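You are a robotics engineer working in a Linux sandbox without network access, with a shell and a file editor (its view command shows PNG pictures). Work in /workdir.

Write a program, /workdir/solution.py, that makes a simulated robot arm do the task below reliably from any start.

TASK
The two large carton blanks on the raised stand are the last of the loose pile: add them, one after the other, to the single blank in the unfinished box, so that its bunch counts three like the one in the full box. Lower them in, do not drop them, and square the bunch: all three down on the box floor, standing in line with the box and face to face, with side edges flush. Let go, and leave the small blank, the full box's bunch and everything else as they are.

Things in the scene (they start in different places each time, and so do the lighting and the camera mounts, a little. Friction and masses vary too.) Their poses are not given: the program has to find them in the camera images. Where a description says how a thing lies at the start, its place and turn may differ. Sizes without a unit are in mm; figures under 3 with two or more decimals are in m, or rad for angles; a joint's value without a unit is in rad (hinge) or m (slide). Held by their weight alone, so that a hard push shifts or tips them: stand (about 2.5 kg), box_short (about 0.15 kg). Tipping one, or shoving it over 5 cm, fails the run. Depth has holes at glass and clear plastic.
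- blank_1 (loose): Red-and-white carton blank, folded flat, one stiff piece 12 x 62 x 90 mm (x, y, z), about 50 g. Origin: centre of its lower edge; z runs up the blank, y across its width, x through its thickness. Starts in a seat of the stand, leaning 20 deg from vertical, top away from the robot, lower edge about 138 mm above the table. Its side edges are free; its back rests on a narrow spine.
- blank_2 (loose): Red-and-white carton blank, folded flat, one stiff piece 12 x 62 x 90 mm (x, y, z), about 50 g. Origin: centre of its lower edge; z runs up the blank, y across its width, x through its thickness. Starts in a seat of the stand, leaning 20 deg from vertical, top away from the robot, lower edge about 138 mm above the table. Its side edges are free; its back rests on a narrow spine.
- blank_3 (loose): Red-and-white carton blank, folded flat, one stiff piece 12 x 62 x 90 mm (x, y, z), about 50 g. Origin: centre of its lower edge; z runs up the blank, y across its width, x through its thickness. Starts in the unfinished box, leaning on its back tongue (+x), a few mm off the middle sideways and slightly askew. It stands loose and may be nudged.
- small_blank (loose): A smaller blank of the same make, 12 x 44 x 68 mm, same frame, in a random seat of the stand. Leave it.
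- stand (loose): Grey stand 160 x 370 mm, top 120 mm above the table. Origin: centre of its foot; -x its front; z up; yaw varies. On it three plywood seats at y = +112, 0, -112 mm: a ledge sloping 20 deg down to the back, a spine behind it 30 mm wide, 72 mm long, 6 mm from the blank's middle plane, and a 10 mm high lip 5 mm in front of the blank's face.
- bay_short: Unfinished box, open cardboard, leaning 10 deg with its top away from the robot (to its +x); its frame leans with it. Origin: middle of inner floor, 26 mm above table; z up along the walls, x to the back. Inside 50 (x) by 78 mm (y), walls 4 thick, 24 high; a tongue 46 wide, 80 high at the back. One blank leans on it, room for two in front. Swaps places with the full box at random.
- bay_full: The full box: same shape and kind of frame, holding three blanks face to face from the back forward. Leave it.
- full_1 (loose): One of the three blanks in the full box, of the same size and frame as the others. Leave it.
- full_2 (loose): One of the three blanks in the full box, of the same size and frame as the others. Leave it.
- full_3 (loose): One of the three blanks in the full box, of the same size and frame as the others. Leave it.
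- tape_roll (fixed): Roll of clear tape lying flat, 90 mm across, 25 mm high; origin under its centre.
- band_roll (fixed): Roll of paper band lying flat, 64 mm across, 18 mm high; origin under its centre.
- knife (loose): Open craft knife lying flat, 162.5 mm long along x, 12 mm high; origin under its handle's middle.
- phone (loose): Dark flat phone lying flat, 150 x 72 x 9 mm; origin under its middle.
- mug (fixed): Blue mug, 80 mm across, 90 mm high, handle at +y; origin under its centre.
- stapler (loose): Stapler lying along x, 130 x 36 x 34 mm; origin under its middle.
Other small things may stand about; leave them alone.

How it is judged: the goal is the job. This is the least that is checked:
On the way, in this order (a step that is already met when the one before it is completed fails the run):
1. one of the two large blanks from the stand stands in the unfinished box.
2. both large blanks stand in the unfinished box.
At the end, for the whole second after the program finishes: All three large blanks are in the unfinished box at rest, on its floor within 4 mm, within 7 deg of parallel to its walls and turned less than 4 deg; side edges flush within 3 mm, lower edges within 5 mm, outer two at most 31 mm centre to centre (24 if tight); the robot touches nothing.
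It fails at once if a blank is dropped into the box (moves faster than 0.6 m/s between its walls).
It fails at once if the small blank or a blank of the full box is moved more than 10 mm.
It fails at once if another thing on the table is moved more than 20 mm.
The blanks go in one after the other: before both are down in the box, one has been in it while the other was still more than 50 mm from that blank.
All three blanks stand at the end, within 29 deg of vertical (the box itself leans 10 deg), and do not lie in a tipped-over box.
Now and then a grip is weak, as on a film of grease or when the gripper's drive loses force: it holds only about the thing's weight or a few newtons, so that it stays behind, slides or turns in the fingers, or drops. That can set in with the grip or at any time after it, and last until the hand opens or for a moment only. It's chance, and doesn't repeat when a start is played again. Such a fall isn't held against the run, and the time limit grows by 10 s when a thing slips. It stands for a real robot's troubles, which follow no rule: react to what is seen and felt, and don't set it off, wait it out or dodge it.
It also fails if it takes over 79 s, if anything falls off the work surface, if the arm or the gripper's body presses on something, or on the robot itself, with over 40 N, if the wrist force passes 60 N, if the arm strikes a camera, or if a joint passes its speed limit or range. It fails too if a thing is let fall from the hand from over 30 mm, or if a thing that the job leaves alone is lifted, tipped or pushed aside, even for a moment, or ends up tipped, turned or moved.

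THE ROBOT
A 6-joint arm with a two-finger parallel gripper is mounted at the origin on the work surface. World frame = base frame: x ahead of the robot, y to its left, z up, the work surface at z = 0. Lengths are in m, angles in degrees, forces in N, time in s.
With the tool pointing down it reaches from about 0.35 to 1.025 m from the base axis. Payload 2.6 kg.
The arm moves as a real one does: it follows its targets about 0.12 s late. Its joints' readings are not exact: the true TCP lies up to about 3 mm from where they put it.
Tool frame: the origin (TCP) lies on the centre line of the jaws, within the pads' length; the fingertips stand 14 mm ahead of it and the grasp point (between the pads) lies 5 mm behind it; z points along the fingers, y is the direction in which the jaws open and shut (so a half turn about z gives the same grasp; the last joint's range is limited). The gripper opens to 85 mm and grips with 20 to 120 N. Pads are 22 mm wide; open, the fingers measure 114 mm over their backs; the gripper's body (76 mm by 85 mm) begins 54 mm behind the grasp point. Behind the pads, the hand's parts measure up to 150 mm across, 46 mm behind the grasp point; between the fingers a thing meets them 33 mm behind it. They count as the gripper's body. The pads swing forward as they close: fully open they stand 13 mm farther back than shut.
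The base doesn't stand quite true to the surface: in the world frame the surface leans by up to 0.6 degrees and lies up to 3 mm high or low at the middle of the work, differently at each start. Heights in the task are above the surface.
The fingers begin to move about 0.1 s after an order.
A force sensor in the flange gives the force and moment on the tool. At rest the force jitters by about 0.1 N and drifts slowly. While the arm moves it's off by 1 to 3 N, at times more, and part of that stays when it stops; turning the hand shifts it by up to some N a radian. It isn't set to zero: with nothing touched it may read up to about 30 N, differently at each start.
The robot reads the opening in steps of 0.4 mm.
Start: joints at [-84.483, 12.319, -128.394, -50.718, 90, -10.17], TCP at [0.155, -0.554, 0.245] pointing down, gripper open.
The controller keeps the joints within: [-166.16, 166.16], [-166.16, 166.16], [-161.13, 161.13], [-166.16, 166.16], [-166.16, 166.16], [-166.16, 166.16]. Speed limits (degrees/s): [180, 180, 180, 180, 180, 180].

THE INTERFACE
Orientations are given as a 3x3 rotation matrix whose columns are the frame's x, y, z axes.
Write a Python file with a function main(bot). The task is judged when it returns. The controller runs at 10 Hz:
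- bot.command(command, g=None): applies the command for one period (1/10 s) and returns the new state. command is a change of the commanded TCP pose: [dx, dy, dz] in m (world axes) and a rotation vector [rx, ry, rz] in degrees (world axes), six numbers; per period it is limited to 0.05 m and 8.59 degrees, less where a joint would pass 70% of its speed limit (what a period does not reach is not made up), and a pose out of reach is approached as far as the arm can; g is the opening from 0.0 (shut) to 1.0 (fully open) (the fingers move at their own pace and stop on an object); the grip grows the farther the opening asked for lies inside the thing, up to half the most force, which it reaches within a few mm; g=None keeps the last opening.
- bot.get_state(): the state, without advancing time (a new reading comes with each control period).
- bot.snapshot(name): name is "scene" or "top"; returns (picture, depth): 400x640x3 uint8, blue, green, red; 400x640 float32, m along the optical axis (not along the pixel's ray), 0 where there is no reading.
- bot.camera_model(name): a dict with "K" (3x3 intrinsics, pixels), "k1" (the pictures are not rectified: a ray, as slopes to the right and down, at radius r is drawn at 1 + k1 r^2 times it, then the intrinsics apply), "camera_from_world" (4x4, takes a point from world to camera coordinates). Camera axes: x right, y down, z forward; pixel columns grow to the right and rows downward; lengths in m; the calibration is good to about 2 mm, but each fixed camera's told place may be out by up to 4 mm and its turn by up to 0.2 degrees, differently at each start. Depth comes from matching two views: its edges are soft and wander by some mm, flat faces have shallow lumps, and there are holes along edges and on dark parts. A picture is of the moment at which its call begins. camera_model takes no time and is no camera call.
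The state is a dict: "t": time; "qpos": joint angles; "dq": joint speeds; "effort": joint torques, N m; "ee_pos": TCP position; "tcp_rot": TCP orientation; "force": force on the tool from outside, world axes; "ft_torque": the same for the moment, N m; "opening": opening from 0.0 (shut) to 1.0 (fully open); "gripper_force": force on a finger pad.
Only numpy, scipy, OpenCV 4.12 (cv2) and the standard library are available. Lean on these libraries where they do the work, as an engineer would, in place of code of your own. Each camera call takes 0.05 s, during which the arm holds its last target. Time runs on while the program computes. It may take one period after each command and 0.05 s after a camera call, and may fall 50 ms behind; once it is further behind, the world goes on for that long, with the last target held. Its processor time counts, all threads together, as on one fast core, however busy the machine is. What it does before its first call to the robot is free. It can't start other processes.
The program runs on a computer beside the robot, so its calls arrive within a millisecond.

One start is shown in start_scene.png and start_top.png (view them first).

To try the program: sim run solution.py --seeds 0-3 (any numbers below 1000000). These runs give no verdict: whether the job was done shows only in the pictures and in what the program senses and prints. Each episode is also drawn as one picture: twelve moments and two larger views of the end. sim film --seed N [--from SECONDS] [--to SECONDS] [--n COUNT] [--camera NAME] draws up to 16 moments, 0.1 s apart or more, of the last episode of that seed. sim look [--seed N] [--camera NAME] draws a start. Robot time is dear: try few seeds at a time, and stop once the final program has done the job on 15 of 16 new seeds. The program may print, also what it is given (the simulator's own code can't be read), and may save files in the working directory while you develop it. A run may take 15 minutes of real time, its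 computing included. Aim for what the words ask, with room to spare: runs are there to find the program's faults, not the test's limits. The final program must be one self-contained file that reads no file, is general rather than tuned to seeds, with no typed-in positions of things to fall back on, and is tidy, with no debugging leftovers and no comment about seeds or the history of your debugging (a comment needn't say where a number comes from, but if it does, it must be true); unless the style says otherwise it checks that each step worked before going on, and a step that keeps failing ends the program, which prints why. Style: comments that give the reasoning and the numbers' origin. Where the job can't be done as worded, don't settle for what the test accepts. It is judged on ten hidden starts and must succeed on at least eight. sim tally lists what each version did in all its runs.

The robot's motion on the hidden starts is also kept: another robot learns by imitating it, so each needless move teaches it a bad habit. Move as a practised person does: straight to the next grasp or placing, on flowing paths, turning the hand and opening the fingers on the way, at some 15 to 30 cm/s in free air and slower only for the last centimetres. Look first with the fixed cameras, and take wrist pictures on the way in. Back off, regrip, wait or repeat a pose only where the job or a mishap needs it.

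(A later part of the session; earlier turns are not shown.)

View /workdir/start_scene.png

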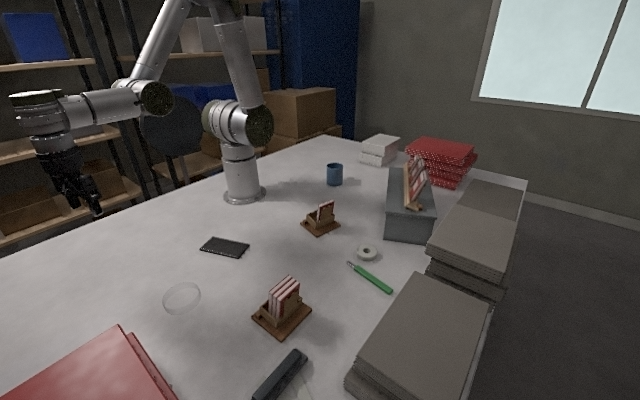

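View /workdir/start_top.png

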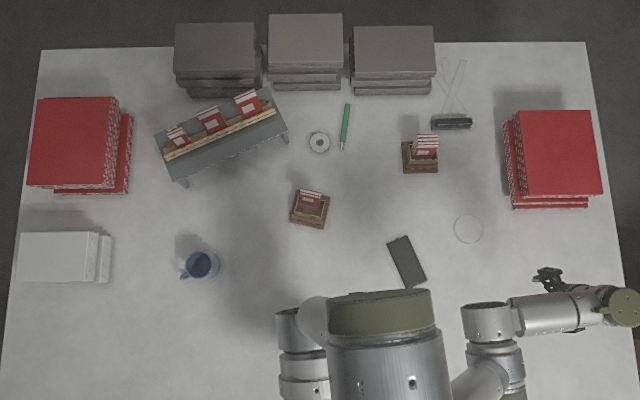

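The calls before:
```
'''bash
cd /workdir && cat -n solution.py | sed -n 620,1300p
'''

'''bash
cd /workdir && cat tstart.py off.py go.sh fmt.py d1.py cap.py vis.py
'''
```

```text
   620	    pitch, tilt, spin = Rotation.from_matrix((inv(base) @ hand)[:3, :3]).as_euler("YXZ", degrees=True)
   621	    joint4 = wrist - WRIST_LINK * (base @ pose(lean=pitch))[:3, 0]
   622	    out, _, up = apply(inv(base), joint4) - [0, 0, SHOULDER]
   623	    span = np.hypot(out, up)
   624	    # The elbow's limit of 161 deg is met at a span of 151 mm; joint 5 is singular at a tilt of 90.
   625	    if not (165 < span < UPPER_ARM + FOREARM - 25 and out > 120 and abs(tilt) < 62 and abs(spin) < 155):
   626	        return None
   627	    forearm = np.degrees(np.arctan2(out, up) + np.arccos((span ** 2 + FOREARM ** 2 - UPPER_ARM ** 2)
   628	                                                         / (2 * span * FOREARM)))
   629	    return (wrist, joint4) if abs(pitch + 90 - forearm) < 155 and joint4[2] > 130 else None
   630	
   631	
   632	def coordinates(hand):
   633	    """A hand's six numbers, with yaw counted so that blending two never winds joint 6 past its stop."""
   634	    numbers = unpose(hand)
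   635	    ahead = azimuth(hand) - 11      # joint 1 trails the hand by about this, for the wrist's sidestep
   636	    numbers[3] = ahead + (numbers[3] - ahead + 180) % 360 - 180
   637	    return numbers
   638	
   639	
   640	def plan_path(start, stops):
   641	    """Hand frames 0.1 s apart from rest to rest, through stops (frame, speed there, corner radius)."""
   642	    scale = np.repeat([1, MM_PER_DEGREE], 3)
   643	    knots = [coordinates(frame) * scale for frame in [start] + [stop[0] for stop in stops]]
   644	    legs = np.diff(knots, axis=0)
   645	    lengths = norm(legs, axis=1) + 1e-9
   646	    t = np.linspace(0, 1, 31)[1:, None]
   647	    points, limits = [knots[0][None]], [[0]]
   648	    for k, (_, speed, radius) in enumerate(stops):
   649	        here, corner = points[-1][-1], knots[k + 1]
   650	        last = k + 1 == len(stops)
   651	        before = corner - legs[k] / lengths[k] * (0 if last else min(radius, 0.98 * norm(corner - here)))
   652	        points.append(here + t * (before - here))
   653	        limits.append(np.full(len(t), speed))
   654	        if not last:        # round the corner with a parabola
   655	            after = corner + legs[k + 1] / lengths[k + 1] * min(radius, 0.6 * lengths[k + 1])
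   656	            points.append((1 - t) ** 2 * before + 2 * t * (1 - t) * corner + t * t * after)
   657	            limits.append(np.linspace(speed, stops[k + 1][1], len(t)))
   658	    points, limits = np.concatenate(points), np.concatenate(limits).astype(float)
   659	
   660	    # Slow down for bends (900 mm/s^2 sideways) and change speed by 700 mm/s^2 at most.
   661	    steps = norm(np.diff(points, axis=0), axis=1) + 1e-9
   662	    bend = 2 * norm(np.diff(np.diff(points, axis=0) / steps[:, None], axis=0), axis=1) / (steps[1:] + steps[:-1])
   663	    limits[1:-1], limits[-1] = np.minimum(limits[1:-1], np.sqrt(900 / (bend + 1e-9))), 0
   664	    along = np.r_[0, np.cumsum(steps)]
   665	    speeds = np.sqrt((limits ** 2 + 2 * 700 * abs(along[:, None] - along)).min(1))
   666	    times = np.r_[0, np.cumsum(2 * steps / (speeds[1:] + speeds[:-1]))]
   667	    ticks = np.linspace(0, times[-1], int(times[-1] / 0.1) + 2)[1:]
   668	    return [pose(*row) for row in np.array([np.interp(ticks, times, c) for c in points.T]).T / scale]
   669	
   670	
   671	class Arm:
   672	    """Follows paths, and reads hand pose, force and fingers."""
   673	
   674	    def __init__(self, bot):
   675	        self.bot, self.state = bot, bot.get_state()
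   676	        # Commands are changes of the commanded pose, which starts at START while the arm sags a few mm.
   677	        self.goal = self.sent = START
   678	        self.motion, self.trim = np.zeros(3), np.zeros(3)
   679	        self.forces = [self.state["force"]]
   680	
   681	    def hand(self):
   682	        frame = pose(*self.state["ee_pos"] * 1000)
   683	        frame[:3, :3] = self.state["tcp_rot"] * [1, -1, -1]
   684	        return frame
   685	
   686	    def width(self):
   687	        return self.state["opening"] * 85
   688	
   689	    def recent_force(self):
   690	        """The sensor has no zero, so contact is judged against this."""
   691	        return np.mean(self.forces[-3:], 0)
   692	
   693	    def step(self, goal, width=None):
   694	        sent = pose(*self.trim) @ goal
   695	        turn = Rotation.from_matrix(sent[:3, :3] @ self.sent[:3, :3].T).as_rotvec(degrees=True)
   696	        self.state = self.bot.command(np.r_[(sent - self.sent)[:3, 3] / 1000, turn],
   697	                                      None if width is None else width / 85)
   698	        self.forces.append(self.state["force"])
   699	        # Friction leaves the arm up to 4 mm off after a change of direction.  At low speed, lean the
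   700	        # command against the distance from where it should be, 0.115 s behind its goals (as logged).
   701	        # The trim leaks away, as the arm has an integrator of its own and two would overshoot.
   702	        motion, self.trim = (goal - self.goal)[:3, 3], 0.5 * self.trim
   703	        if max(norm(motion), norm(self.motion)) < 5:
   704	            error = self.goal[:3, 3] - 0.15 * self.motion - self.hand()[:3, 3]
   705	            self.trim += 0.4 * np.clip(error, -4, 4)
   706	            if norm(error) > 15:        # the controller has cut a command short: count anew from here
   707	                sent = self.hand()
   708	        self.goal, self.sent, self.motion = goal, sent, motion
   709	
   710	    def move(self, stops, width=None, until=None, touch=25):
   711	        """Follow the stops; halt and return False once until() holds or the force changes by `touch`."""
   712	        zero = self.recent_force()
   713	        for goal in plan_path(self.goal, stops):
   714	            self.step(goal, width)
   715	            if norm(self.state["force"] - zero) > touch:
   716	                self.relax()
   717	                return False
   718	            if until and until():
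   719	                return False
   720	        return True
   721	
   722	    def relax(self):
   723	        """Stop pressing: take the goal, which runs ahead of the arm, back to where the hand is."""
   724	        self.trim = np.zeros(3)
   725	        self.goal = pose(*(self.hand() - self.goal)[:3, 3]) @ self.goal
   726	        self.step(self.goal)
   727	
   728	    def wait(self, periods, width=None, until=None):
   729	        """Hold still for so many periods, or until() holds."""
   730	        for _ in range(periods):
   731	            if until and until():
   732	                return
   733	            self.step(self.goal, width)
   734	
   735	    def settle(self, within):
   736	        self.wait(6, until=lambda: norm((self.hand() - self.goal)[:3, 3]) < within)
   737	
   738	    def open(self, width):
   739	        self.wait(8, width, until=lambda: self.width() > width - 4)
   740	        self.forces = self.forces[-1:]      # readings from before may hold a load
   741	
   742	
   743	# ------------------------------------------------------------------------------ grasps
   744	
   745	# A blank goes in TILT more upright than the box.  That leaves 9 mm between it and its neighbour at
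   746	# the pads' height, of which the pads, 22 wide and set a little forward, take 3.
   747	TILT = 7
   748	GRIP = pose(x=-3, z=66, lean=TILT)      # hand in the blank's frame: its top is 14 mm short of the palm
   749	OPEN, LOOSE, SHUT = 85, 78, 54          # finger openings; SHUT gives the full grip on 62 mm
   750	EMPTY_HEIGHT, CARRY_HEIGHT = 270, 315   # TCP heights that clear the stand's blanks (225) by 20 or more
   751	
   752	
   753	def slant_grip(up, along, slant, spin=0):
   754	    """The hand on a lying blank, in the blank's frame: from its face x = 6 * up, `along` from its foot.
   755	
   756	    slant is the angle to the blank's length (90: square to the face).  The pads' lower corner,
   757	    11 mm aside and 7.5 ahead of the TCP, stops 1 mm short of the under face.
   758	    """
   759	    corner = 11 * up * (1 if slant <= 90 else -1)
   760	    return pose(-5 * up, 0, along, lean=slant * up) @ pose(corner, 0, 7.5, yaw=spin)
   761	
   762	
   763	class Room:
   764	    """Free space around a stray blank as one top view shows it, for planning how to stand it up."""
   765	
   766	    def __init__(self, world, top, blank):
   767	        self.world, self.blank = world, blank
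   768	        clouds = []
   769	        for survey in (Survey(top, world.plane), world.first):      # the first shows what the arm now hides
   770	            mask = survey.between(8, 245)
   771	            xy = survey.points[mask][:, :2]
   772	            # Lowered by 6 mm: depth is that rough, and fingertips must come near what the blank lies on.
   773	            clouds.append(np.c_[xy, survey.height[mask] + xy @ world.plane[:2] + world.plane[2] - 6])
   774	        things = np.concatenate(clouds)[::3]
   775	        self.things = things[~inside(blank @ cuboid((-17, 17), (-39, 39), (-10, 100)), things)]
   776	        # A spot is free if bare table is seen all round it; holes in the depth may be clear tape.
   777	        disc = np.array([(x, y, 0) for x in range(-55, 56, 5) for y in range(-55, 56, 5) if np.hypot(x, y) <= 55])
   778	        spots = world.table_grid()
   779	        self.spots = spots[(abs(top.beyond(spots[:, None] + disc)) < 8).mean(1) > 0.96]
   780	
   781	    def admits(self, hand):
   782	        """Whether the open hand and the wrist can come straight down to this pose."""
   783	        for height in (0, 40, 80, 130, 190):
   784	            link = wrist_link(pose(z=height) @ hand)
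   785	            if link is None:
   786	                return False
   787	            parts = pose(z=height) @ hand @ hand_shape(LOOSE)[1]
   788	            bulk = corners(parts[2:]).reshape(-1, 3)
   789	            if (bulk[:, 2] - np.c_[bulk[:, :2], np.ones(len(bulk))] @ self.world.plane).min() < 6:
   790	                return False
   791	            near = self.things[norm(self.things - link[0], axis=1) < 320]
   792	            hits = sum(inside(part, near).sum() for part in parts)
   793	            hits += sum((norm(near - point, axis=1) < 70).sum() for point in np.linspace(*link, 5))
   794	            if hits > 2:
   795	                return False
   796	        return True
   797	
   798	    def place(self, grip, rest, next_grip):
   799	        """The nearest free pose, resting like `rest`, to put the blank with one grip and take it with the next."""
   800	        start = coordinates(raised(self.blank @ grip, CARRY_HEIGHT))
   801	        options = []
   802	        for spot in self.spots[np.argsort(norm(self.spots - self.blank[:3, 3], axis=1))[:240:8]]:
   803	            for yaw in range(-180, 180, 20):
   804	                place = self.world.on_table(*spot, yaw) @ rest
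   805	                if wrist_link(place @ grip) is not None:
   806	                    end = coordinates(raised(place @ grip, CARRY_HEIGHT))
   807	                    options.append((norm((end - start) * [1, 1, 1, 2, 2, 2]), place, end))
   808	        for _, place, end in sorted(options, key=lambda option: option[0]):
   809	            if (all(wrist_link(pose(*between)) is not None for between in np.linspace(start, end, 9))
   810	                    and self.admits(place @ grip) and self.admits(place @ next_grip)):
   811	                return place
   812	        return None
   813	
   814	    def plan(self):
   815	        """(grip, place): stand the blank up if its top end can be had, else lay it in the clear first."""
   816	        up = np.sign(self.blank[2, 0])
   817	        lying = pose(z=6, lean=-90 * up) @ inv(MIDDLE)
   818	        for slants, alongs, rest, next_grip in (((45, 55, 35, 65, 75), (68, 56, 80), np.eye(4), GRIP),
   819	                                                ((90, 110, 70, 130), (45, 25, 65, 12), lying, slant_grip(up, 68, 45))):
   820	            for slant, along, spin in itertools.product(slants, alongs, (0, 180)):
   821	                grip = slant_grip(up, along, slant, spin)
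   822	                place = self.place(grip, rest, next_grip) if self.admits(self.blank @ grip) else None
   823	                if place is not None:
   824	                    return grip, place
   825	        raise Failure("there is no room to take the fallen blank")
   826	
   827	
   828	# ------------------------------------------------------------------------------- the job
   829	
   830	HOVER = 108     # foot above the box floor for sighting; the bunch is 90 high
   831	SIDE_ROOM = 5   # how far off the middle the bunch may be built; the walls allow 8
   832	
   833	
   834	class Job:
   835	    def __init__(self, bot):
   836	        self.world, self.arm = World(bot), Arm(bot)
   837	        self.leaving = []       # stops that take the hand clear of where it is; the next move begins with them
   838	        self.blank = None       # where the blank in work last stood or lay
   839	        self.top = None         # the top view in which it was last searched for
   840	        self.disturbed = False  # something may have knocked the box
   841	        self.unchecked = False  # a blank has been let go in the box and not yet looked at
   842	        # How far sideways of the TCP the cameras see the middle of the jaws, and how well that is known.
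   843	        self.skew, self.skew_spread = 0.0, 3.0
   844	        # The bunch is built in line with the blank that is there, so that the pinch has little to shift.
   845	        self.side = np.clip(self.world.bunch[0][1], -SIDE_ROOM, SIDE_ROOM)
   846	
   847	    def run(self):
   848	        DBG("start", np.array(self.world.bunch), self.world.box)
   849	        for blank in sorted(self.world.seated, key=lambda seat: norm((seat - self.world.bay())[:3, 3])):
   850	            self.add(blank)
   851	        self.square()
   852	
   853	    def say(self, what):
   854	        print(f"{self.arm.state['t']:.1f} s: {what}")
   855	
   856	    # ---- travelling
   857	
   858	    def arch(self, start, end, height):
   859	        """Stops from one clear pose to just before another, over the stand's blanks and round the base.
   860	
   861	        Far from the stand the path climbs on a slant, close to it steeply.
   862	        """
   863	        a, b = coordinates(start), coordinates(end)
   864	        distance = norm((b - a)[:2]) + 1e-9
   865	        if distance < 60:
   866	            return []
   867	        stops = []
   868	        for here, there in ((a, b), (b, a)):
   869	            x, y, _ = apply(inv(self.world.stand), here[:3])
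   870	            run = np.clip(0.6 * (np.hypot(x, max(abs(y) - 150, 0)) - 120), 0, 0.35 * distance)
   871	            climb = max(height - here[2], 0)
   872	            if np.hypot(run, climb) > 15:
   873	                corner = here + (there - here) * np.repeat([run / distance, (run + climb) / (distance + 2 * climb)], 3)
< truncated lines 255-299 >
...take(self.blank @ grip, np.array([0, 0, 1]), LOOSE)
   919	                self.set_down(grip, place)
   920	            except Mishap as mishap:
   921	                self.say(mishap)
   922	                self.arm.open(LOOSE)
   923	                if mishap.lost:
   924	                    self.disturbed = True
   925	                    self.blank = self.search()
   926	                    if self.blank is None:
   927	                        return
   928	        raise Failure("a blank was lost again and again")
   929	
   930	    @staticmethod
   931	    def upright(blank):
   932	        """Whether it can be taken with the grip that files it."""
   933	        return blank[2, 2] > 0.85 and wrist_link(blank @ GRIP) is not None
   934	
   935	    def take(self, grasp, way_out, width):
   936	        """Come down on a grasp against the direction way_out, and grip."""
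   937	        arm = self.arm
   938	        over = raised(pose(*75 * way_out) @ grasp, 230)     # finish turning above the boxes
   939	        stops = [(over, FAST, 70), (pose(*18 * way_out) @ grasp, 170, 5), (grasp, 100, 0)]
   940	        offset = unpose(inv(grasp) @ arm.goal)
   941	        if not self.leaving and (abs(offset) < [30, 8, 110, 10, 20, 5]).all():    # still astride it, or just above
   942	            stops = stops[-1:]
   943	        if not self.travel(stops, EMPTY_HEIGHT, width=width):
   944	            self.back_off()
   945	            raise Mishap("the hand met something on its way to the blank")
   946	        arm.wait(1, SHUT)       # the fingers are slower to arrive than the arm
   947	        if self.unchecked:      # the arm is out of the cameras' way, and the fingers take 0.3 s anyhow
   948	            self.check_first()
   949	        for _ in range(3):
   950	            arm.wait(6, SHUT, until=lambda: self.empty() or not self.weak())
   951	            if self.empty():
   952	                raise Mishap("the fingers closed on nothing")
   953	            if not self.weak():
   954	                return
   955	            self.say("the grip is weak; gripping again")
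   956	            arm.open(LOOSE)
   957	        raise Failure("the gripper gives no force")
   958	
   959	    def check_first(self):
   960	        """See that the blank let go stands in the box, and learn from where it landed sideways."""
   961	        self.unchecked = False
   962	        if self.world.check_bunch(self.world.look()) < 0.4:
   963	            raise Failure("the first blank is not seen standing in the box")
   964	        DBG("first", np.array(self.world.bunch), self.side, self.world.box)
   965	        sides = [blank[1] for blank in self.world.bunch]
   966	        self.skew, self.skew_spread = self.skew + sides[-1] - self.side, 1.0
   967	        self.side = np.clip(np.mean(sides), -SIDE_ROOM, SIDE_ROOM)
   968	
   969	    def foot(self, back, side, height):
   970	        """A blank tilted for filing, with the rear edge of its foot at x = back in the bay."""
   971	        return self.world.bay() @ pose(back - 12, side, height, lean=-TILT) @ pose(x=6)
   972	
   973	    def entry(self):
   974	        """Where to lower the foot's rear edge: 5 mm short of the bunch, or halfway to the front wall."""
   975	        front = self.world.in_bay(self.world.bunch[-1]) @ BLANK[1][:1]
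   976	        face = apply(inv(self.world.bay()), corners(front)[0])[:, 0].min()
   977	        return max(face - 5, (face - 10) / 2)
   978	
   979	    def carry(self):
   980	        """Lift the blank out along its own plane and bring it over the box; returns its frame in the hand."""
   981	        arm, grasp = self.arm, self.arm.goal
   982	        held = pose(y=self.skew) @ inv(GRIP)
   983	
   984	        def risen():
   985	            return norm((arm.hand() - grasp)[:3, 3])
   986	
   987	        self.leaving = [(raised(self.blank @ pose(z=45) @ GRIP, 230), 170, 20)]
   988	        hover = self.foot(self.entry() - 3, self.side / 2, HOVER) @ inv(held)
   989	        if not self.travel([(hover, FAST, 0)], CARRY_HEIGHT,
   990	                           until=lambda: self.empty() or (self.weak() and risen() < 30)):
   991	            if self.empty():
   992	                # The pads reach 32 mm down the blank: if they are off it this soon, it has hardly moved.
   993	                raise Mishap("the blank slipped out of the fingers", lost=risen() > 70)
   994	            if not self.weak():
   995	                raise Failure("the hand met something while carrying a blank")
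   996	            arm.move([(grasp, 80, 0)], touch=6)
   997	            raise Mishap("the grip went weak; the blank was set back", lost=False)
   998	        return held
   999	
  1000	    def lower(self, stops, near_floor):
  1001	        """Follow the stops until the blank touches down; returns whether it did."""
  1002	        arm, zero = self.arm, self.arm.recent_force()
  1003	
  1004	        def halt():     # at speed the reading is off by up to 3 N, so ask for more there
  1005	            return self.empty() or (arm.state["force"] - zero)[2] > (3 if near_floor() else 6)
  1006	        touched = not arm.move(stops, until=halt, touch=12)
  1007	        if self.empty():
  1008	            raise Mishap("the blank slipped out of the fingers")
  1009	        if touched:
  1010	            arm.relax()
  1011	        return touched
  1012	
  1013	    def file(self, held):
  1014	        """Sight the blank, set it down in front of the bunch, slide it home and let go."""
  1015	        arm, world = self.arm, self.world
  1016	        for _ in range(3):
  1017	            arm.wait(2)
  1018	            if self.empty():
  1019	                raise Mishap("the blank slipped out of the fingers")
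  1020	            views = world.look()
  1021	            if self.disturbed:
  1022	                world.track_box(views)
  1023	            grip, x, covariance = world.sight(views, arm.hand(), held, self.skew_spread)
  1024	
  1025	            def at(back, side, height):
  1026	                return self.foot(back, side, height) @ inv(grip(x))
  1027	
  1028	            def clearance(x):
  1029	                """Height of the foot's front edge, which lands first, above the box floor."""
  1030	                return apply(inv(world.bay()) @ arm.hand() @ grip(x), [-6, 0, 0])[2]
  1031	
  1032	            entry, side = self.entry(), self.side / 2
  1033	            if not self.fileable(at(entry, side, 0)):
  1034	                place = Room(world, views[0], arm.goal @ grip(x)).place(inv(grip(x)), np.eye(4), GRIP)
  1035	                if place is None:
  1036	                    raise Failure("the blank has turned in the fingers and there is no room to take it anew")
  1037	                self.set_down(inv(grip(x)), place)
  1038	                raise Mishap("the blank had turned too far in the fingers; it now stands on the table", lost=False)
  1039	            hover, unloaded = arm.goal, arm.recent_force()
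  1040	            touched = self.lower([(at(entry, side, 75), 150, 15), (at(entry, side, 34), 150, 5),
  1041	                                  (at(entry, side, 6), 55, 2), (at(entry, side, -8), 14, 0)],
  1042	                                 lambda: clearance(x) < 10)
  1043	            if clearance(x) < 9:
  1044	                break
  1045	            self.say(f"the blank met something {clearance(x):.0f} mm above the floor")
  1046	            self.disturbed = True
  1047	            arm.move([(hover, 150, 0)], touch=50)
  1048	        else:
  1049	            raise Failure("the blank will not go into the box")
  1050	
  1051	        # The floor's height settles what the camera left open (touch is good to about 0.6 mm).
  1052	        # With no touch the blank has yielded in a weak grip and is down all the same.
  1053	        rest = clearance(x)
  1054	        if touched:
  1055	            DBG("before", x)
  1056	            slope = np.array([[clearance(x + nudge) - rest for nudge in 0.01 * np.eye(6)]]) / 0.01
  1057	            x, _ = update(x, covariance, slope, [-rest], 0.6 ** 2)
  1058	        DBG("touch", touched, rest, x, np.sqrt(np.diag(covariance)))
  1059	        # Take the weight off first, or the floor's friction drags the light box along.  Then aim
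  1060	        # 1.2 mm short of a tight bunch: the foot was seen to end some 2 mm past its aim (mostly the
  1061	        # arm's overshoot), so this closes every gap and nudges the box by about 1 mm.
  1062	        slot, floor = world.slot(len(world.bunch), self.side), clearance(x)
  1063	        arm.step(pose(z=3) @ arm.goal)
  1064	        arm.wait(4, until=lambda: (arm.state["force"] - unloaded)[2] < 2)
  1065	        arm.move([(at(slot[0] + 6 - 1.2, self.side, floor + 1), 40, 0)])
  1066	        DBG("pre-home", (arm.hand() - arm.goal)[:3, 3], arm.state["force"] - unloaded)
  1067	        arm.settle(0.9)
  1068	        DBG("home", (arm.hand() - arm.goal)[:3, 3], arm.state["force"] - unloaded)
  1069	        self.skew = (grip(x) @ GRIP @ PAD)[1, 3]
  1070	        arm.open(LOOSE)
  1071	        world.bunch.append(slot)
  1072	        self.unchecked = True
  1073	        self.leave()
  1074	
  1075	    def fileable(self, hand):
  1076	        """Whether the arm can hold this pose, the last of the way down, with the pads off the bunch."""
  1077	        return wrist_link(hand) is not None and abs(unpose(inv(self.world.bay()) @ hand)[4]) < 22
  1078	
  1079	    # ---- squaring
  1080	
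  1081	    def square(self):
  1082	        """Pinch the bunch flush, look at it, and put right what is still out."""
  1083	        world, loose, ragged = self.world, False, True
  1084	        for _ in range(4):
  1085	            if loose:
  1086	                self.press()
  1087	            if ragged:
  1088	                self.pinch()
  1089	            self.withdraw(-28)
  1090	            if world.check_bunch(world.look()) < 0.5:
  1091	                raise Failure("the front blank is not seen standing in the box")
  1092	            DBG("final", np.array(world.bunch), world.box)
  1093	            x, y, z, yaw, lean, _ = np.transpose(world.bunch)
  1094	            report = (f"outer centres {np.ptp(x):.1f} mm apart, side edges within {np.ptp(y):.1f} mm, "
  1095	                      f"lower edges within {np.ptp(z):.1f} mm, turned {abs(yaw).max():.1f} deg, "
  1096	                      f"leaning {abs(lean).max():.1f} deg")
  1097	            # Limits of about half what the task allows, and well above the cameras' noise.
  1098	            loose = np.ptp(x) > 27 or abs(yaw).max() > 2.7 or abs(lean).max() > 4
  1099	            ragged = np.ptp(y) > 1.8
  1100	            if not (loose or ragged):
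  1101	                self.say(f"done; {report}")
  1102	                return
  1103	            self.say(f"not yet square; {report}")
  1104	            self.side = np.clip(np.median(y), -SIDE_ROOM, SIDE_ROOM)
  1105	        raise Failure("the bunch will not come square")
  1106	
  1107	    def pinch(self):
  1108	        """Close the fingers on all three side edges at once."""
  1109	        arm = self.arm
  1110	        # Leaning 15 deg, the pads span 31 mm of the bunch's 36 instead of 22.
  1111	        hand = (self.world.bay() @ pose(self.world.slot(1, 0)[0], self.side - self.skew, 74, lean=15) @ inv(PAD))
  1112	        if norm((arm.goal - hand)[:3, 3]) < 60:     # still astride the last blank
  1113	            self.leaving = []
  1114	            arrived = arm.move([(hand, 110, 0)], touch=15)
  1115	        else:
  1116	            arrived = self.travel([(hand @ pose(z=70), FAST, 40), (hand, 100, 0)], EMPTY_HEIGHT, width=LOOSE + 4)
  1117	        if not arrived:
  1118	            self.back_off()
  1119	            return
  1120	        arm.settle(1.5)
  1121	        for width in (70, 65, 62, 59):      # ease the last millimetres: pushed, not knocked
  1122	            arm.wait(1, width)
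  1123	        arm.wait(4, until=lambda: not self.weak())
  1124	        arm.wait(1)
  1125	        arm.open(LOOSE)
  1126	
  1127	    def press(self):
  1128	        """Push the front blank home with the shut fingertips, low down so that its foot slides."""
  1129	        arm = self.arm
  1130	
  1131	        def tips(x, z):     # by the tips' rear corner; the hand leans forward to pass the blank's top
  1132	            return self.world.bay() @ pose(x, self.side - self.skew, z, lean=-12) @ pose(x=-11, z=14)
  1133	        home = self.world.slot(2, 0)[0] - 6
  1134	        start = self.entry() - 6
  1135	        self.travel([(tips(start - 8, 120), FAST, 30), (tips(start, 38), 130, 8), (tips(home + 2, 38), 30, 0)],
  1136	                    EMPTY_HEIGHT, width=0)
  1137	        arm.settle(1)
  1138	        self.leaving = []
  1139	        arm.move([(tips(start, 45), 80, 5), (tips(start - 8, 120), 200, 0)], touch=50)
  1140	
  1141	    # ---- mishaps
  1142	
  1143	    def search(self):
  1144	        """Find the blank again: its frame, or None if it has dropped into its place in the box."""
  1145	        arm, world = self.arm, self.world
  1146	        away = 35 if azimuth(arm.goal) < -10 else -35
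  1147	        for swing in (away, -2 * away):
  1148	            self.withdraw(swing)
  1149	            arm.wait(1)
  1150	            views = world.look()
  1151	            self.top = views[0]
  1152	            blank = world.refit(views, self.blank, [3, 4, 2, 3, 4, 2])[0]
  1153	            if self.upright(blank) and presence(views, blank, [(STAND, world.stand)]) > 0.7:
  1154	                return blank
  1155	            if world.dropped_in(views, self.side / 2):
  1156	                return None
  1157	            blank = world.find_stray(views)
  1158	            if blank is not None:
  1159	                return blank
  1160	        raise Failure("the lost blank is nowhere to be seen")
  1161	
  1162	    def set_down(self, grip, place):
  1163	        """Put the blank, held by this grip, on the table by touch and let go."""
  1164	        arm = self.arm
  1165	
  1166	        def above(height):
  1167	            return pose(z=height) @ place @ grip
  1168	        # Turn it high up, where neither it nor the slanting hand can sweep anything away.
  1169	        if not arm.move([(raised(arm.goal, CARRY_HEIGHT), FAST, 90), (raised(above(0), CARRY_HEIGHT), FAST, 90),
  1170	                         (above(20), FAST, 0)], until=self.empty):
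  1171	            raise Mishap("the blank was lost on its way to the table")
  1172	        arm.wait(3)
  1173	        self.lower([(above(8), 50, 2), (above(-10), 14, 0)], lambda: True)
  1174	        self.blank = place
  1175	        arm.open(LOOSE)
  1176	        self.leave()
  1177	
  1178	
  1179	def DBG(*a):
  1180	    print(*[np.round(v, 1) if isinstance(v, (float, np.ndarray)) else v for v in a])
  1181	
  1182	
  1183	def main(bot):
  1184	    try:
  1185	        Job(bot).run()
  1186	    except Failure as reason:
  1187	        print("Stopped:", reason)
```

```text
from off import *
import glob,re
from multiprocessing import Pool
def job(k):
    b=Still(k); S.THERE.clear(); t=time.process_time()
    try: w=S.World(b)
    except S.Failure as e: return '%d FAIL %s'%(k,e)
    t=time.process_time()-t; f0,f1=FITS[-2:]; v=f0['views']; box=w.box.copy()
    # convergence: refit from the result
    x=S.fit(v,lambda x:[(S.STAND,w.stand@S.pose(*x[:4]))]+[(s,w.stand@S.pose(*x[:4])@np.linalg.inv(w.stand)@fr@S.pose(y=x[4+i])) for i,(s,fr) in enumerate(f1['scene'][1:])],np.zeros(7),[9]*7,blurs=(1,.7,.7,.7))[0]
    v=w.look(); w.fit_bunch(v,[9,9,9,9],[0.7, 5, 0.3, 2, 0.7, 0.3],blurs=(.7,.5,.5,.5,.5))
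    px=np.concatenate([(lambda uv:v[0].bgr[uv[:,1],uv[:,0]])(v[0].project(S.apply(B,[[-6,y,z] for y in(-22,-18) for z in range(20,65,4)])).round().astype(int)) for B in w.seated])
    wh=np.median(v[0].bgr[abs(w.first.height)<4],0); bl,g,r=np.median(px/wh,0)
    return '%2d %.2fs box %s moved %s conv %.1f y3 %.1f | stand %s moved %s conv %.1f | %s sat %.2f hue %.2f m %.0f %.0f'%(k,t,box,(f0['x']-f0['g'])[:4],abs(w.box-box).max(),f0['x'][5],f1['x'][:4],np.abs(f1['x']-f1['g']).max().round(1),np.abs(x).max(),S.THERE[:3],(r-bl)/r,(g-bl)/(r-bl),f0['m'],f1['m'])
ks=sorted(int(re.findall(r'\d+',f)[0]) for f in glob.glob('data/s*.pkl'))
print('\n'.join(Pool(4).map(job,ks)))
import pickle,time,sys,numpy as np,cv2
import solution as S
from vis import sheet
np.set_printoptions(precision=1,suppress=True,linewidth=200)
class Still:
    def __init__(s,k): s.d=pickle.load(open(f'data/s{k}.pkl','rb'))
    def camera_model(s,n): return s.d[n+'_m']
    def snapshot(s,n): return s.d[n][0]
def overlay(view,scene,z=6,pad=10):
    mats,cub=S.flatten(scene); p=S.Patch(view,cub[mats!=S.IGNORED]); face,_=p.render(cub)
    im=cv2.resize((p.image@np.linalg.inv(S.OPPONENT).T).clip(0,255).astype(np.uint8),None,fx=z,fy=z,interpolation=cv2.INTER_CUBIC)
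    f=cv2.resize(face.astype(np.float32),None,fx=z/3,fy=z/3,interpolation=0); e=np.zeros(f.shape,bool); e[1:]|=f[1:]!=f[:-1]; e[:,1:]|=f[:,1:]!=f[:,:-1]
    o=im.copy(); o[e]=(0,255,0); return np.hstack([im,o])
FITS=[]
_fit=S.fit
def fit(views,scene,g,s,**k):
    t=time.process_time(); r=_fit(views,scene,g,s,**k); FITS.append(dict(views=views,scene=scene(r[0]),g=np.array(g),x=r[0],sd=np.sqrt(np.diag(r[1])),m=r[2],t=time.process_time()-t)); return r
S.fit=fit
S.THERE=[]; _p=S.presence
def presence(*a):
    r=_p(*a); S.THERE.append(round(float(r),2)); return r
S.presence=presence
if __name__=='__main__':
    ims=[]
    for k in range(12):
        b=Still(k); t=time.process_time(); S.THERE.clear(); w=S.World(b); print(k,round(time.process_time()-t,2),FITS[-2]['x'],FITS[-1]['x'],(FITS[-1]['x']-FITS[-1]['g']),np.round(w.scales,4).tolist(),S.THERE)
        if k in(0,3,5,9): ims+=[overlay(v,FITS[-1]['scene']) for v in FITS[-1]['views']]
    cv2.imwrite('pics/f.png',sheet(ims,2))
#!/bin/bash
cat solution.py $2 tail.py > dbg.py
sim run dbg.py --seeds $1 > o.txt; cat o.txt
awk '/^seed/{s=$2; sub(":","",s)} /data\/r_/{print "mv",$1,"data/run" s ".pkl"}' o.txt | sh
np.set_printoptions(precision=1,suppress=True,linewidth=200)
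WHEN=17
np.set_printoptions(precision=1,suppress=True,linewidth=200)
_m1=main
def main(bot):
    class B:
        held=0; n=0; done=False; left=0; g=1
        def __getattr__(s,k): return getattr(bot,k)
        def command(s,c,g=None):
            if g is not None: s.g=g
            st=bot.get_state()
            s.held=s.held+1 if st['gripper_force']>30 else 0
            if not s.done and s.held==WHEN: s.done=True; s.left=2; print('INJECT',st['t'],st['ee_pos']*1e3)
            if s.left: s.left-=1; return bot.command(c,66/85)
            return bot.command(c,s.g)
    _m1(B())
import numpy as np, pickle, time, os, hashlib
def main(bot):
    d={'state':bot.get_state()}
    for n in ('top','scene'):
        d[n+'_m']=bot.camera_model(n)
        d[n]=[bot.snapshot(n) for _ in range(1)]
    name='data/c_%d_%s.pkl'%(time.time_ns(),hashlib.md5(d['top'][0][0].tobytes()).hexdigest()[:4])
    pickle.dump(d,open(name,'wb'))
    print(name)
import cv2
import numpy as np
from scipy import sparse
from scipy.spatial.transform import Rotation

cv2.setNumThreads(1)
MM = 1e-3

def pose(xyz=(0, 0, 0), yaw=0.0, lean=0.0, roll=0.0):
    a, b, c = np.radians([yaw, lean, roll])
    ca, sa, cb, sb, cc, sc = np.cos(a), np.sin(a), np.cos(b), np.sin(b), np.cos(c), np.sin(c)
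    return np.array([[ca*cb, ca*sb*sc-sa*cc, ca*sb*cc+sa*sc, xyz[0]*MM],
                     [sa*cb, sa*sb*sc+ca*cc, sa*sb*cc-ca*sc, xyz[1]*MM],
                     [-sb, cb*sc, cb*cc, xyz[2]*MM], [0, 0, 0, 1]])
def apply(T,p): return np.asarray(p)@T[:3,:3].T+T[:3,3]
def cuboid(x,y,z):
    r=np.array([x,y,z],float)*MM
    M=np.eye(4); M[:3,:3]=np.diag((r[:,1]-r[:,0])/2); M[:3,3]=r.mean(1); return M
CORNERS=np.array([[x,y,z] for x in(-1,1) for y in(-1,1) for z in(-1,1)],float)
RED,WHITE,CARD,BOARD,PLY,GREY,TABLE,HIDE=range(8)
PAINT=np.array([[50,50,140],[185,185,200],[70,100,135],[55,78,115],[105,140,165],[128,126,122],[160,162,165],[0,0,0]],np.float32)
OPP=np.array([[.2,.3,.2],[0,-1,1],[-.7,.7,0]],np.float32)
SS=3

class View:
    def __init__(s,model,picture,depth):
        s.K,s.k1=model['K'],model['k1']; s.T=np.linalg.inv(model['camera_from_world'])
        s.bgr=picture.astype(np.float32); s.depth=depth; s.shift=np.zeros(3)
    def rays(s,u,v):
        x,y=(u-s.K[0,2])/s.K[0,0],(v-s.K[1,2])/s.K[1,1]
        r2=x*x+y*y; f=1
        for _ in range(3): f=1/(1+s.k1*r2*f*f)
        return np.stack([x*f,y*f,np.ones_like(x)],-1)@s.T[:3,:3].T
    def project(s,p):
        c=(p-s.T[:3,3])@s.T[:3,:3]; x=c[...,:2]/c[...,2:]
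        return x*(1+s.k1*(x*x).sum(-1,keepdims=True))*s.K[[0,1],[0,1]]+s.K[:2,2]
    def cloud(s):
        v,u=np.indices(s.depth.shape,np.float32)
        return s.T[:3,3]+s.rays(u,v)*s.depth[...,None]

def blur(a,sig):
    return cv2.GaussianBlur(a,(0,0),sig,borderType=cv2.BORDER_REPLICATE).reshape(a.shape)

class Patch:
    def __init__(s,view,points,margin=6):
        s.view=view; uv=view.project(points)
        s.lo=np.clip(uv.min(0)-margin,0,[630,390]).astype(int); hi=np.clip(uv.max(0)+margin,s.lo+8,[640,400]).astype(int)
        s.w,s.h=hi-s.lo; win=np.s_[s.lo[1]:hi[1],s.lo[0]:hi[0]]
        s.img=view.bgr[win]@OPP.T; s.depth=view.depth[win]
        i,j=np.indices((s.h*SS,s.w*SS))
        u=s.lo[0]+(j-1+(i%SS-1)/SS)/SS; v=s.lo[1]+(i-1-(j%SS-1)/SS)/SS
        s.dirs=np.ascontiguousarray(np.moveaxis(view.rays(u,v),-1,0),np.float32)
        s.pixel=(i//SS)*s.w+j//SS
    def render(s,M):
        far=np.full(s.pixel.shape,9,np.float32); face=np.full(s.pixel.shape,3*len(M))
        uv=(s.view.project(CORNERS@M[:,:3,:3].transpose(0,2,1)+M[:,None,:3,3])-s.lo)*SS
        a=np.maximum(uv.min(1),0).astype(int); b=np.maximum(uv.max(1)+3,0).astype(int)
        for k,inv in enumerate(np.linalg.inv(M)):
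            win=np.s_[a[k,1]:b[k,1],a[k,0]:b[k,0]]
            d=s.dirs[:,win[0],win[1]]
            if not d.size: continue
            o=apply(inv,s.view.T[:3,3]).astype(np.float32)[:,None,None]
            step=1/(np.tensordot(inv[:3,:3].astype(np.float32),d,1)+np.float32(1e-9))
            mid,half=-o*step,abs(step)
            t=mid-half; t0=t.max(0)
            hit=(t0<(mid+half).min(0))&(t0<far[win])
            np.copyto(far[win],t0,where=hit); np.copyto(face[win],3*k+(t[1]==t0)+2*(t[2]==t0)*(t[1]!=t0),where=hit)
        return face,far
    def compare(s,M,paint,dM,sig,show=False):
        face,far=s.render(M); n=3*len(M)+1; npx=s.w*s.h
        used=np.flatnonzero(np.bincount(face.ravel(),minlength=n)); idx=np.zeros(n,int); idx[used]=np.arange(len(used)); lab=idx[face]
        mat=np.append(np.repeat(paint,3),TABLE)[used]
        A=np.bincount((s.pixel*len(used)+lab).ravel(),minlength=npx*len(used)).astype(np.float32).reshape(s.h,s.w,-1)/SS**2
        solid=A[...,(mat!=TABLE)&(mat!=HIDE)].sum(-1)>0
        near=cv2.erode(far[1::SS,1::SS],np.ones((7,7)))
        hidden=(A[...,mat==HIDE].sum(-1)>0)|cv2.dilate(((s.depth>0)&(s.depth<near-.06)&(near<9)).astype(np.uint8),np.ones((5,5))).astype(bool)
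        keep=cv2.dilate(solid.astype(np.uint8),np.ones((2*int(1+2*sig)+1,)*2)).astype(bool)&~hidden
        if keep.sum()<30: return 0,0,np.nan
        A=blur(A,sig); img=blur(s.img,np.sqrt(sig*sig-.4**2)) if sig>.45 else s.img
        Ak=A[keep]; prior=PAINT[mat]@OPP.T; lam=1.5*sig
        col=np.linalg.solve(Ak.T@Ak+lam*np.eye(len(used),dtype=np.float32),Ak.T@img[keep]+lam*prior).astype(np.float32)
        r=(img-A@col)*keep[...,None]
        J=0; P=len(dM)
        flow=dM@np.linalg.inv(M)
        for ax,(p,q) in enumerate(((np.s_[:,:-1],np.s_[:,1:]),(np.s_[:-1],np.s_[1:]))):
            i,j=np.nonzero(lab[p]!=lab[q]); i2,j2=i+ax,j+1-ax
            first=far[i,j]<far[i2,j2]; io,jo=np.where(first,i,i2),np.where(first,j,j2)
            part=face[io,jo]//3
            X=s.view.T[:3,3]+s.dirs[:,io,jo].T*far[io,jo,None]
            g=(s.view.project(X[:,None]+np.eye(3)*1e-4)-s.view.project(X)[:,None])[...,ax]/1e-4
            gx=(g[:,:,None]*np.c_[X,np.ones(len(X))][:,None]).reshape(-1,12)
            move=(gx@flow[:,:,:3].reshape(-1,12).T).reshape(len(X),P,len(M))[np.arange(len(X)),:,part]
            val=(move[:,:,None]*((col[lab[i,j]]-col[lab[i2,j2]])/SS/2)[:,None]).reshape(len(X),-1)
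            e=np.arange(len(X))
            S=sparse.csr_matrix((np.ones(2*len(X)),(np.r_[s.pixel[i,j],s.pixel[i2,j2]],np.r_[e,e])),(npx,len(X)))
            J=J+S@val
        J=blur(J.astype(np.float32).reshape(s.h,s.w,-1),sig)*keep[...,None]
        norm=blur(keep.astype(np.float32),2+2*sig)[...,None]+1e-6
        r=(r-blur(r,2+2*sig)/norm)[keep]; J=(J-blur(J,2+2*sig)/norm)[keep].reshape(-1,P,3)
        e2=(r*r).sum(1); w=1/(1+e2/15**2)
        Jw=(J*np.sqrt(w)[:,None,None]).transpose(1,0,2).reshape(P,-1); rw=(r*np.sqrt(w)[:,None]).ravel()
        if show: s.model=((A@col)@np.linalg.inv(OPP).T)*keep[...,None]; s.res=np.zeros((s.h,s.w)); s.res[keep]=np.sqrt(e2)
        k=1/(25.0**2)
        return k*Jw@Jw.T,k*Jw@rw,np.sqrt(np.mean(e2))

def fit(views,model,paint,x0,sigma,sigs=(1.5,1.5,1,1,.7,.5,.5,.5),start=None,show=False):
    """model(x) -> list (per view) of cuboid matrices."""
    x0=np.array(x0,float); x=x0.copy() if start is None else np.array(start,float); W=np.diag(1/np.array(sigma,float)**2)
    paint=np.array(paint)
    patches=[Patch(v,(CORNERS@M[paint!=HIDE,:3,:3].transpose(0,2,1)+M[paint!=HIDE,None,:3,3]).reshape(-1,3)) for v,M in zip(views,model(x))]
    for sig in sigs:
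        M=np.array(model(x)); dM=(np.array([model(x+.01*e) for e in np.eye(len(x))])-M)/.01
        H,g,errs=W.copy(),W@(x0-x),[]
        for k,p in enumerate(patches):
            h,b,e=p.compare(M[k],paint,dM[:,k],sig,show); H+=h; g+=b; errs.append(e)
        x+=np.linalg.solve(H,g)
    return x,np.sqrt(np.diag(np.linalg.inv(H))),errs,patches

def picture(patches,z=7):
    out=[]
    for p in patches:
        real=p.img@np.linalg.inv(OPP).T
        row=np.hstack([real,getattr(p,'model',real*0),np.dstack([getattr(p,'res',real[...,0]*0)*4]*3)])
        out.append(cv2.resize(np.clip(row,0,255).astype(np.uint8),None,fx=z,fy=z,interpolation=cv2.INTER_CUBIC))
    return out
def sheet(ims,cols=1):
    h=max(i.shape[0] for i in ims); w=max(i.shape[1] for i in ims)
    ims=[cv2.copyMakeBorder(i,0,h-i.shape[0],0,w-i.shape[1],0) for i in ims]
    while len(ims)%cols: ims.append(ims[0]*0)
    return np.vstack([np.hstack(ims[k:k+cols]) for k in range(0,len(ims),cols)])
```

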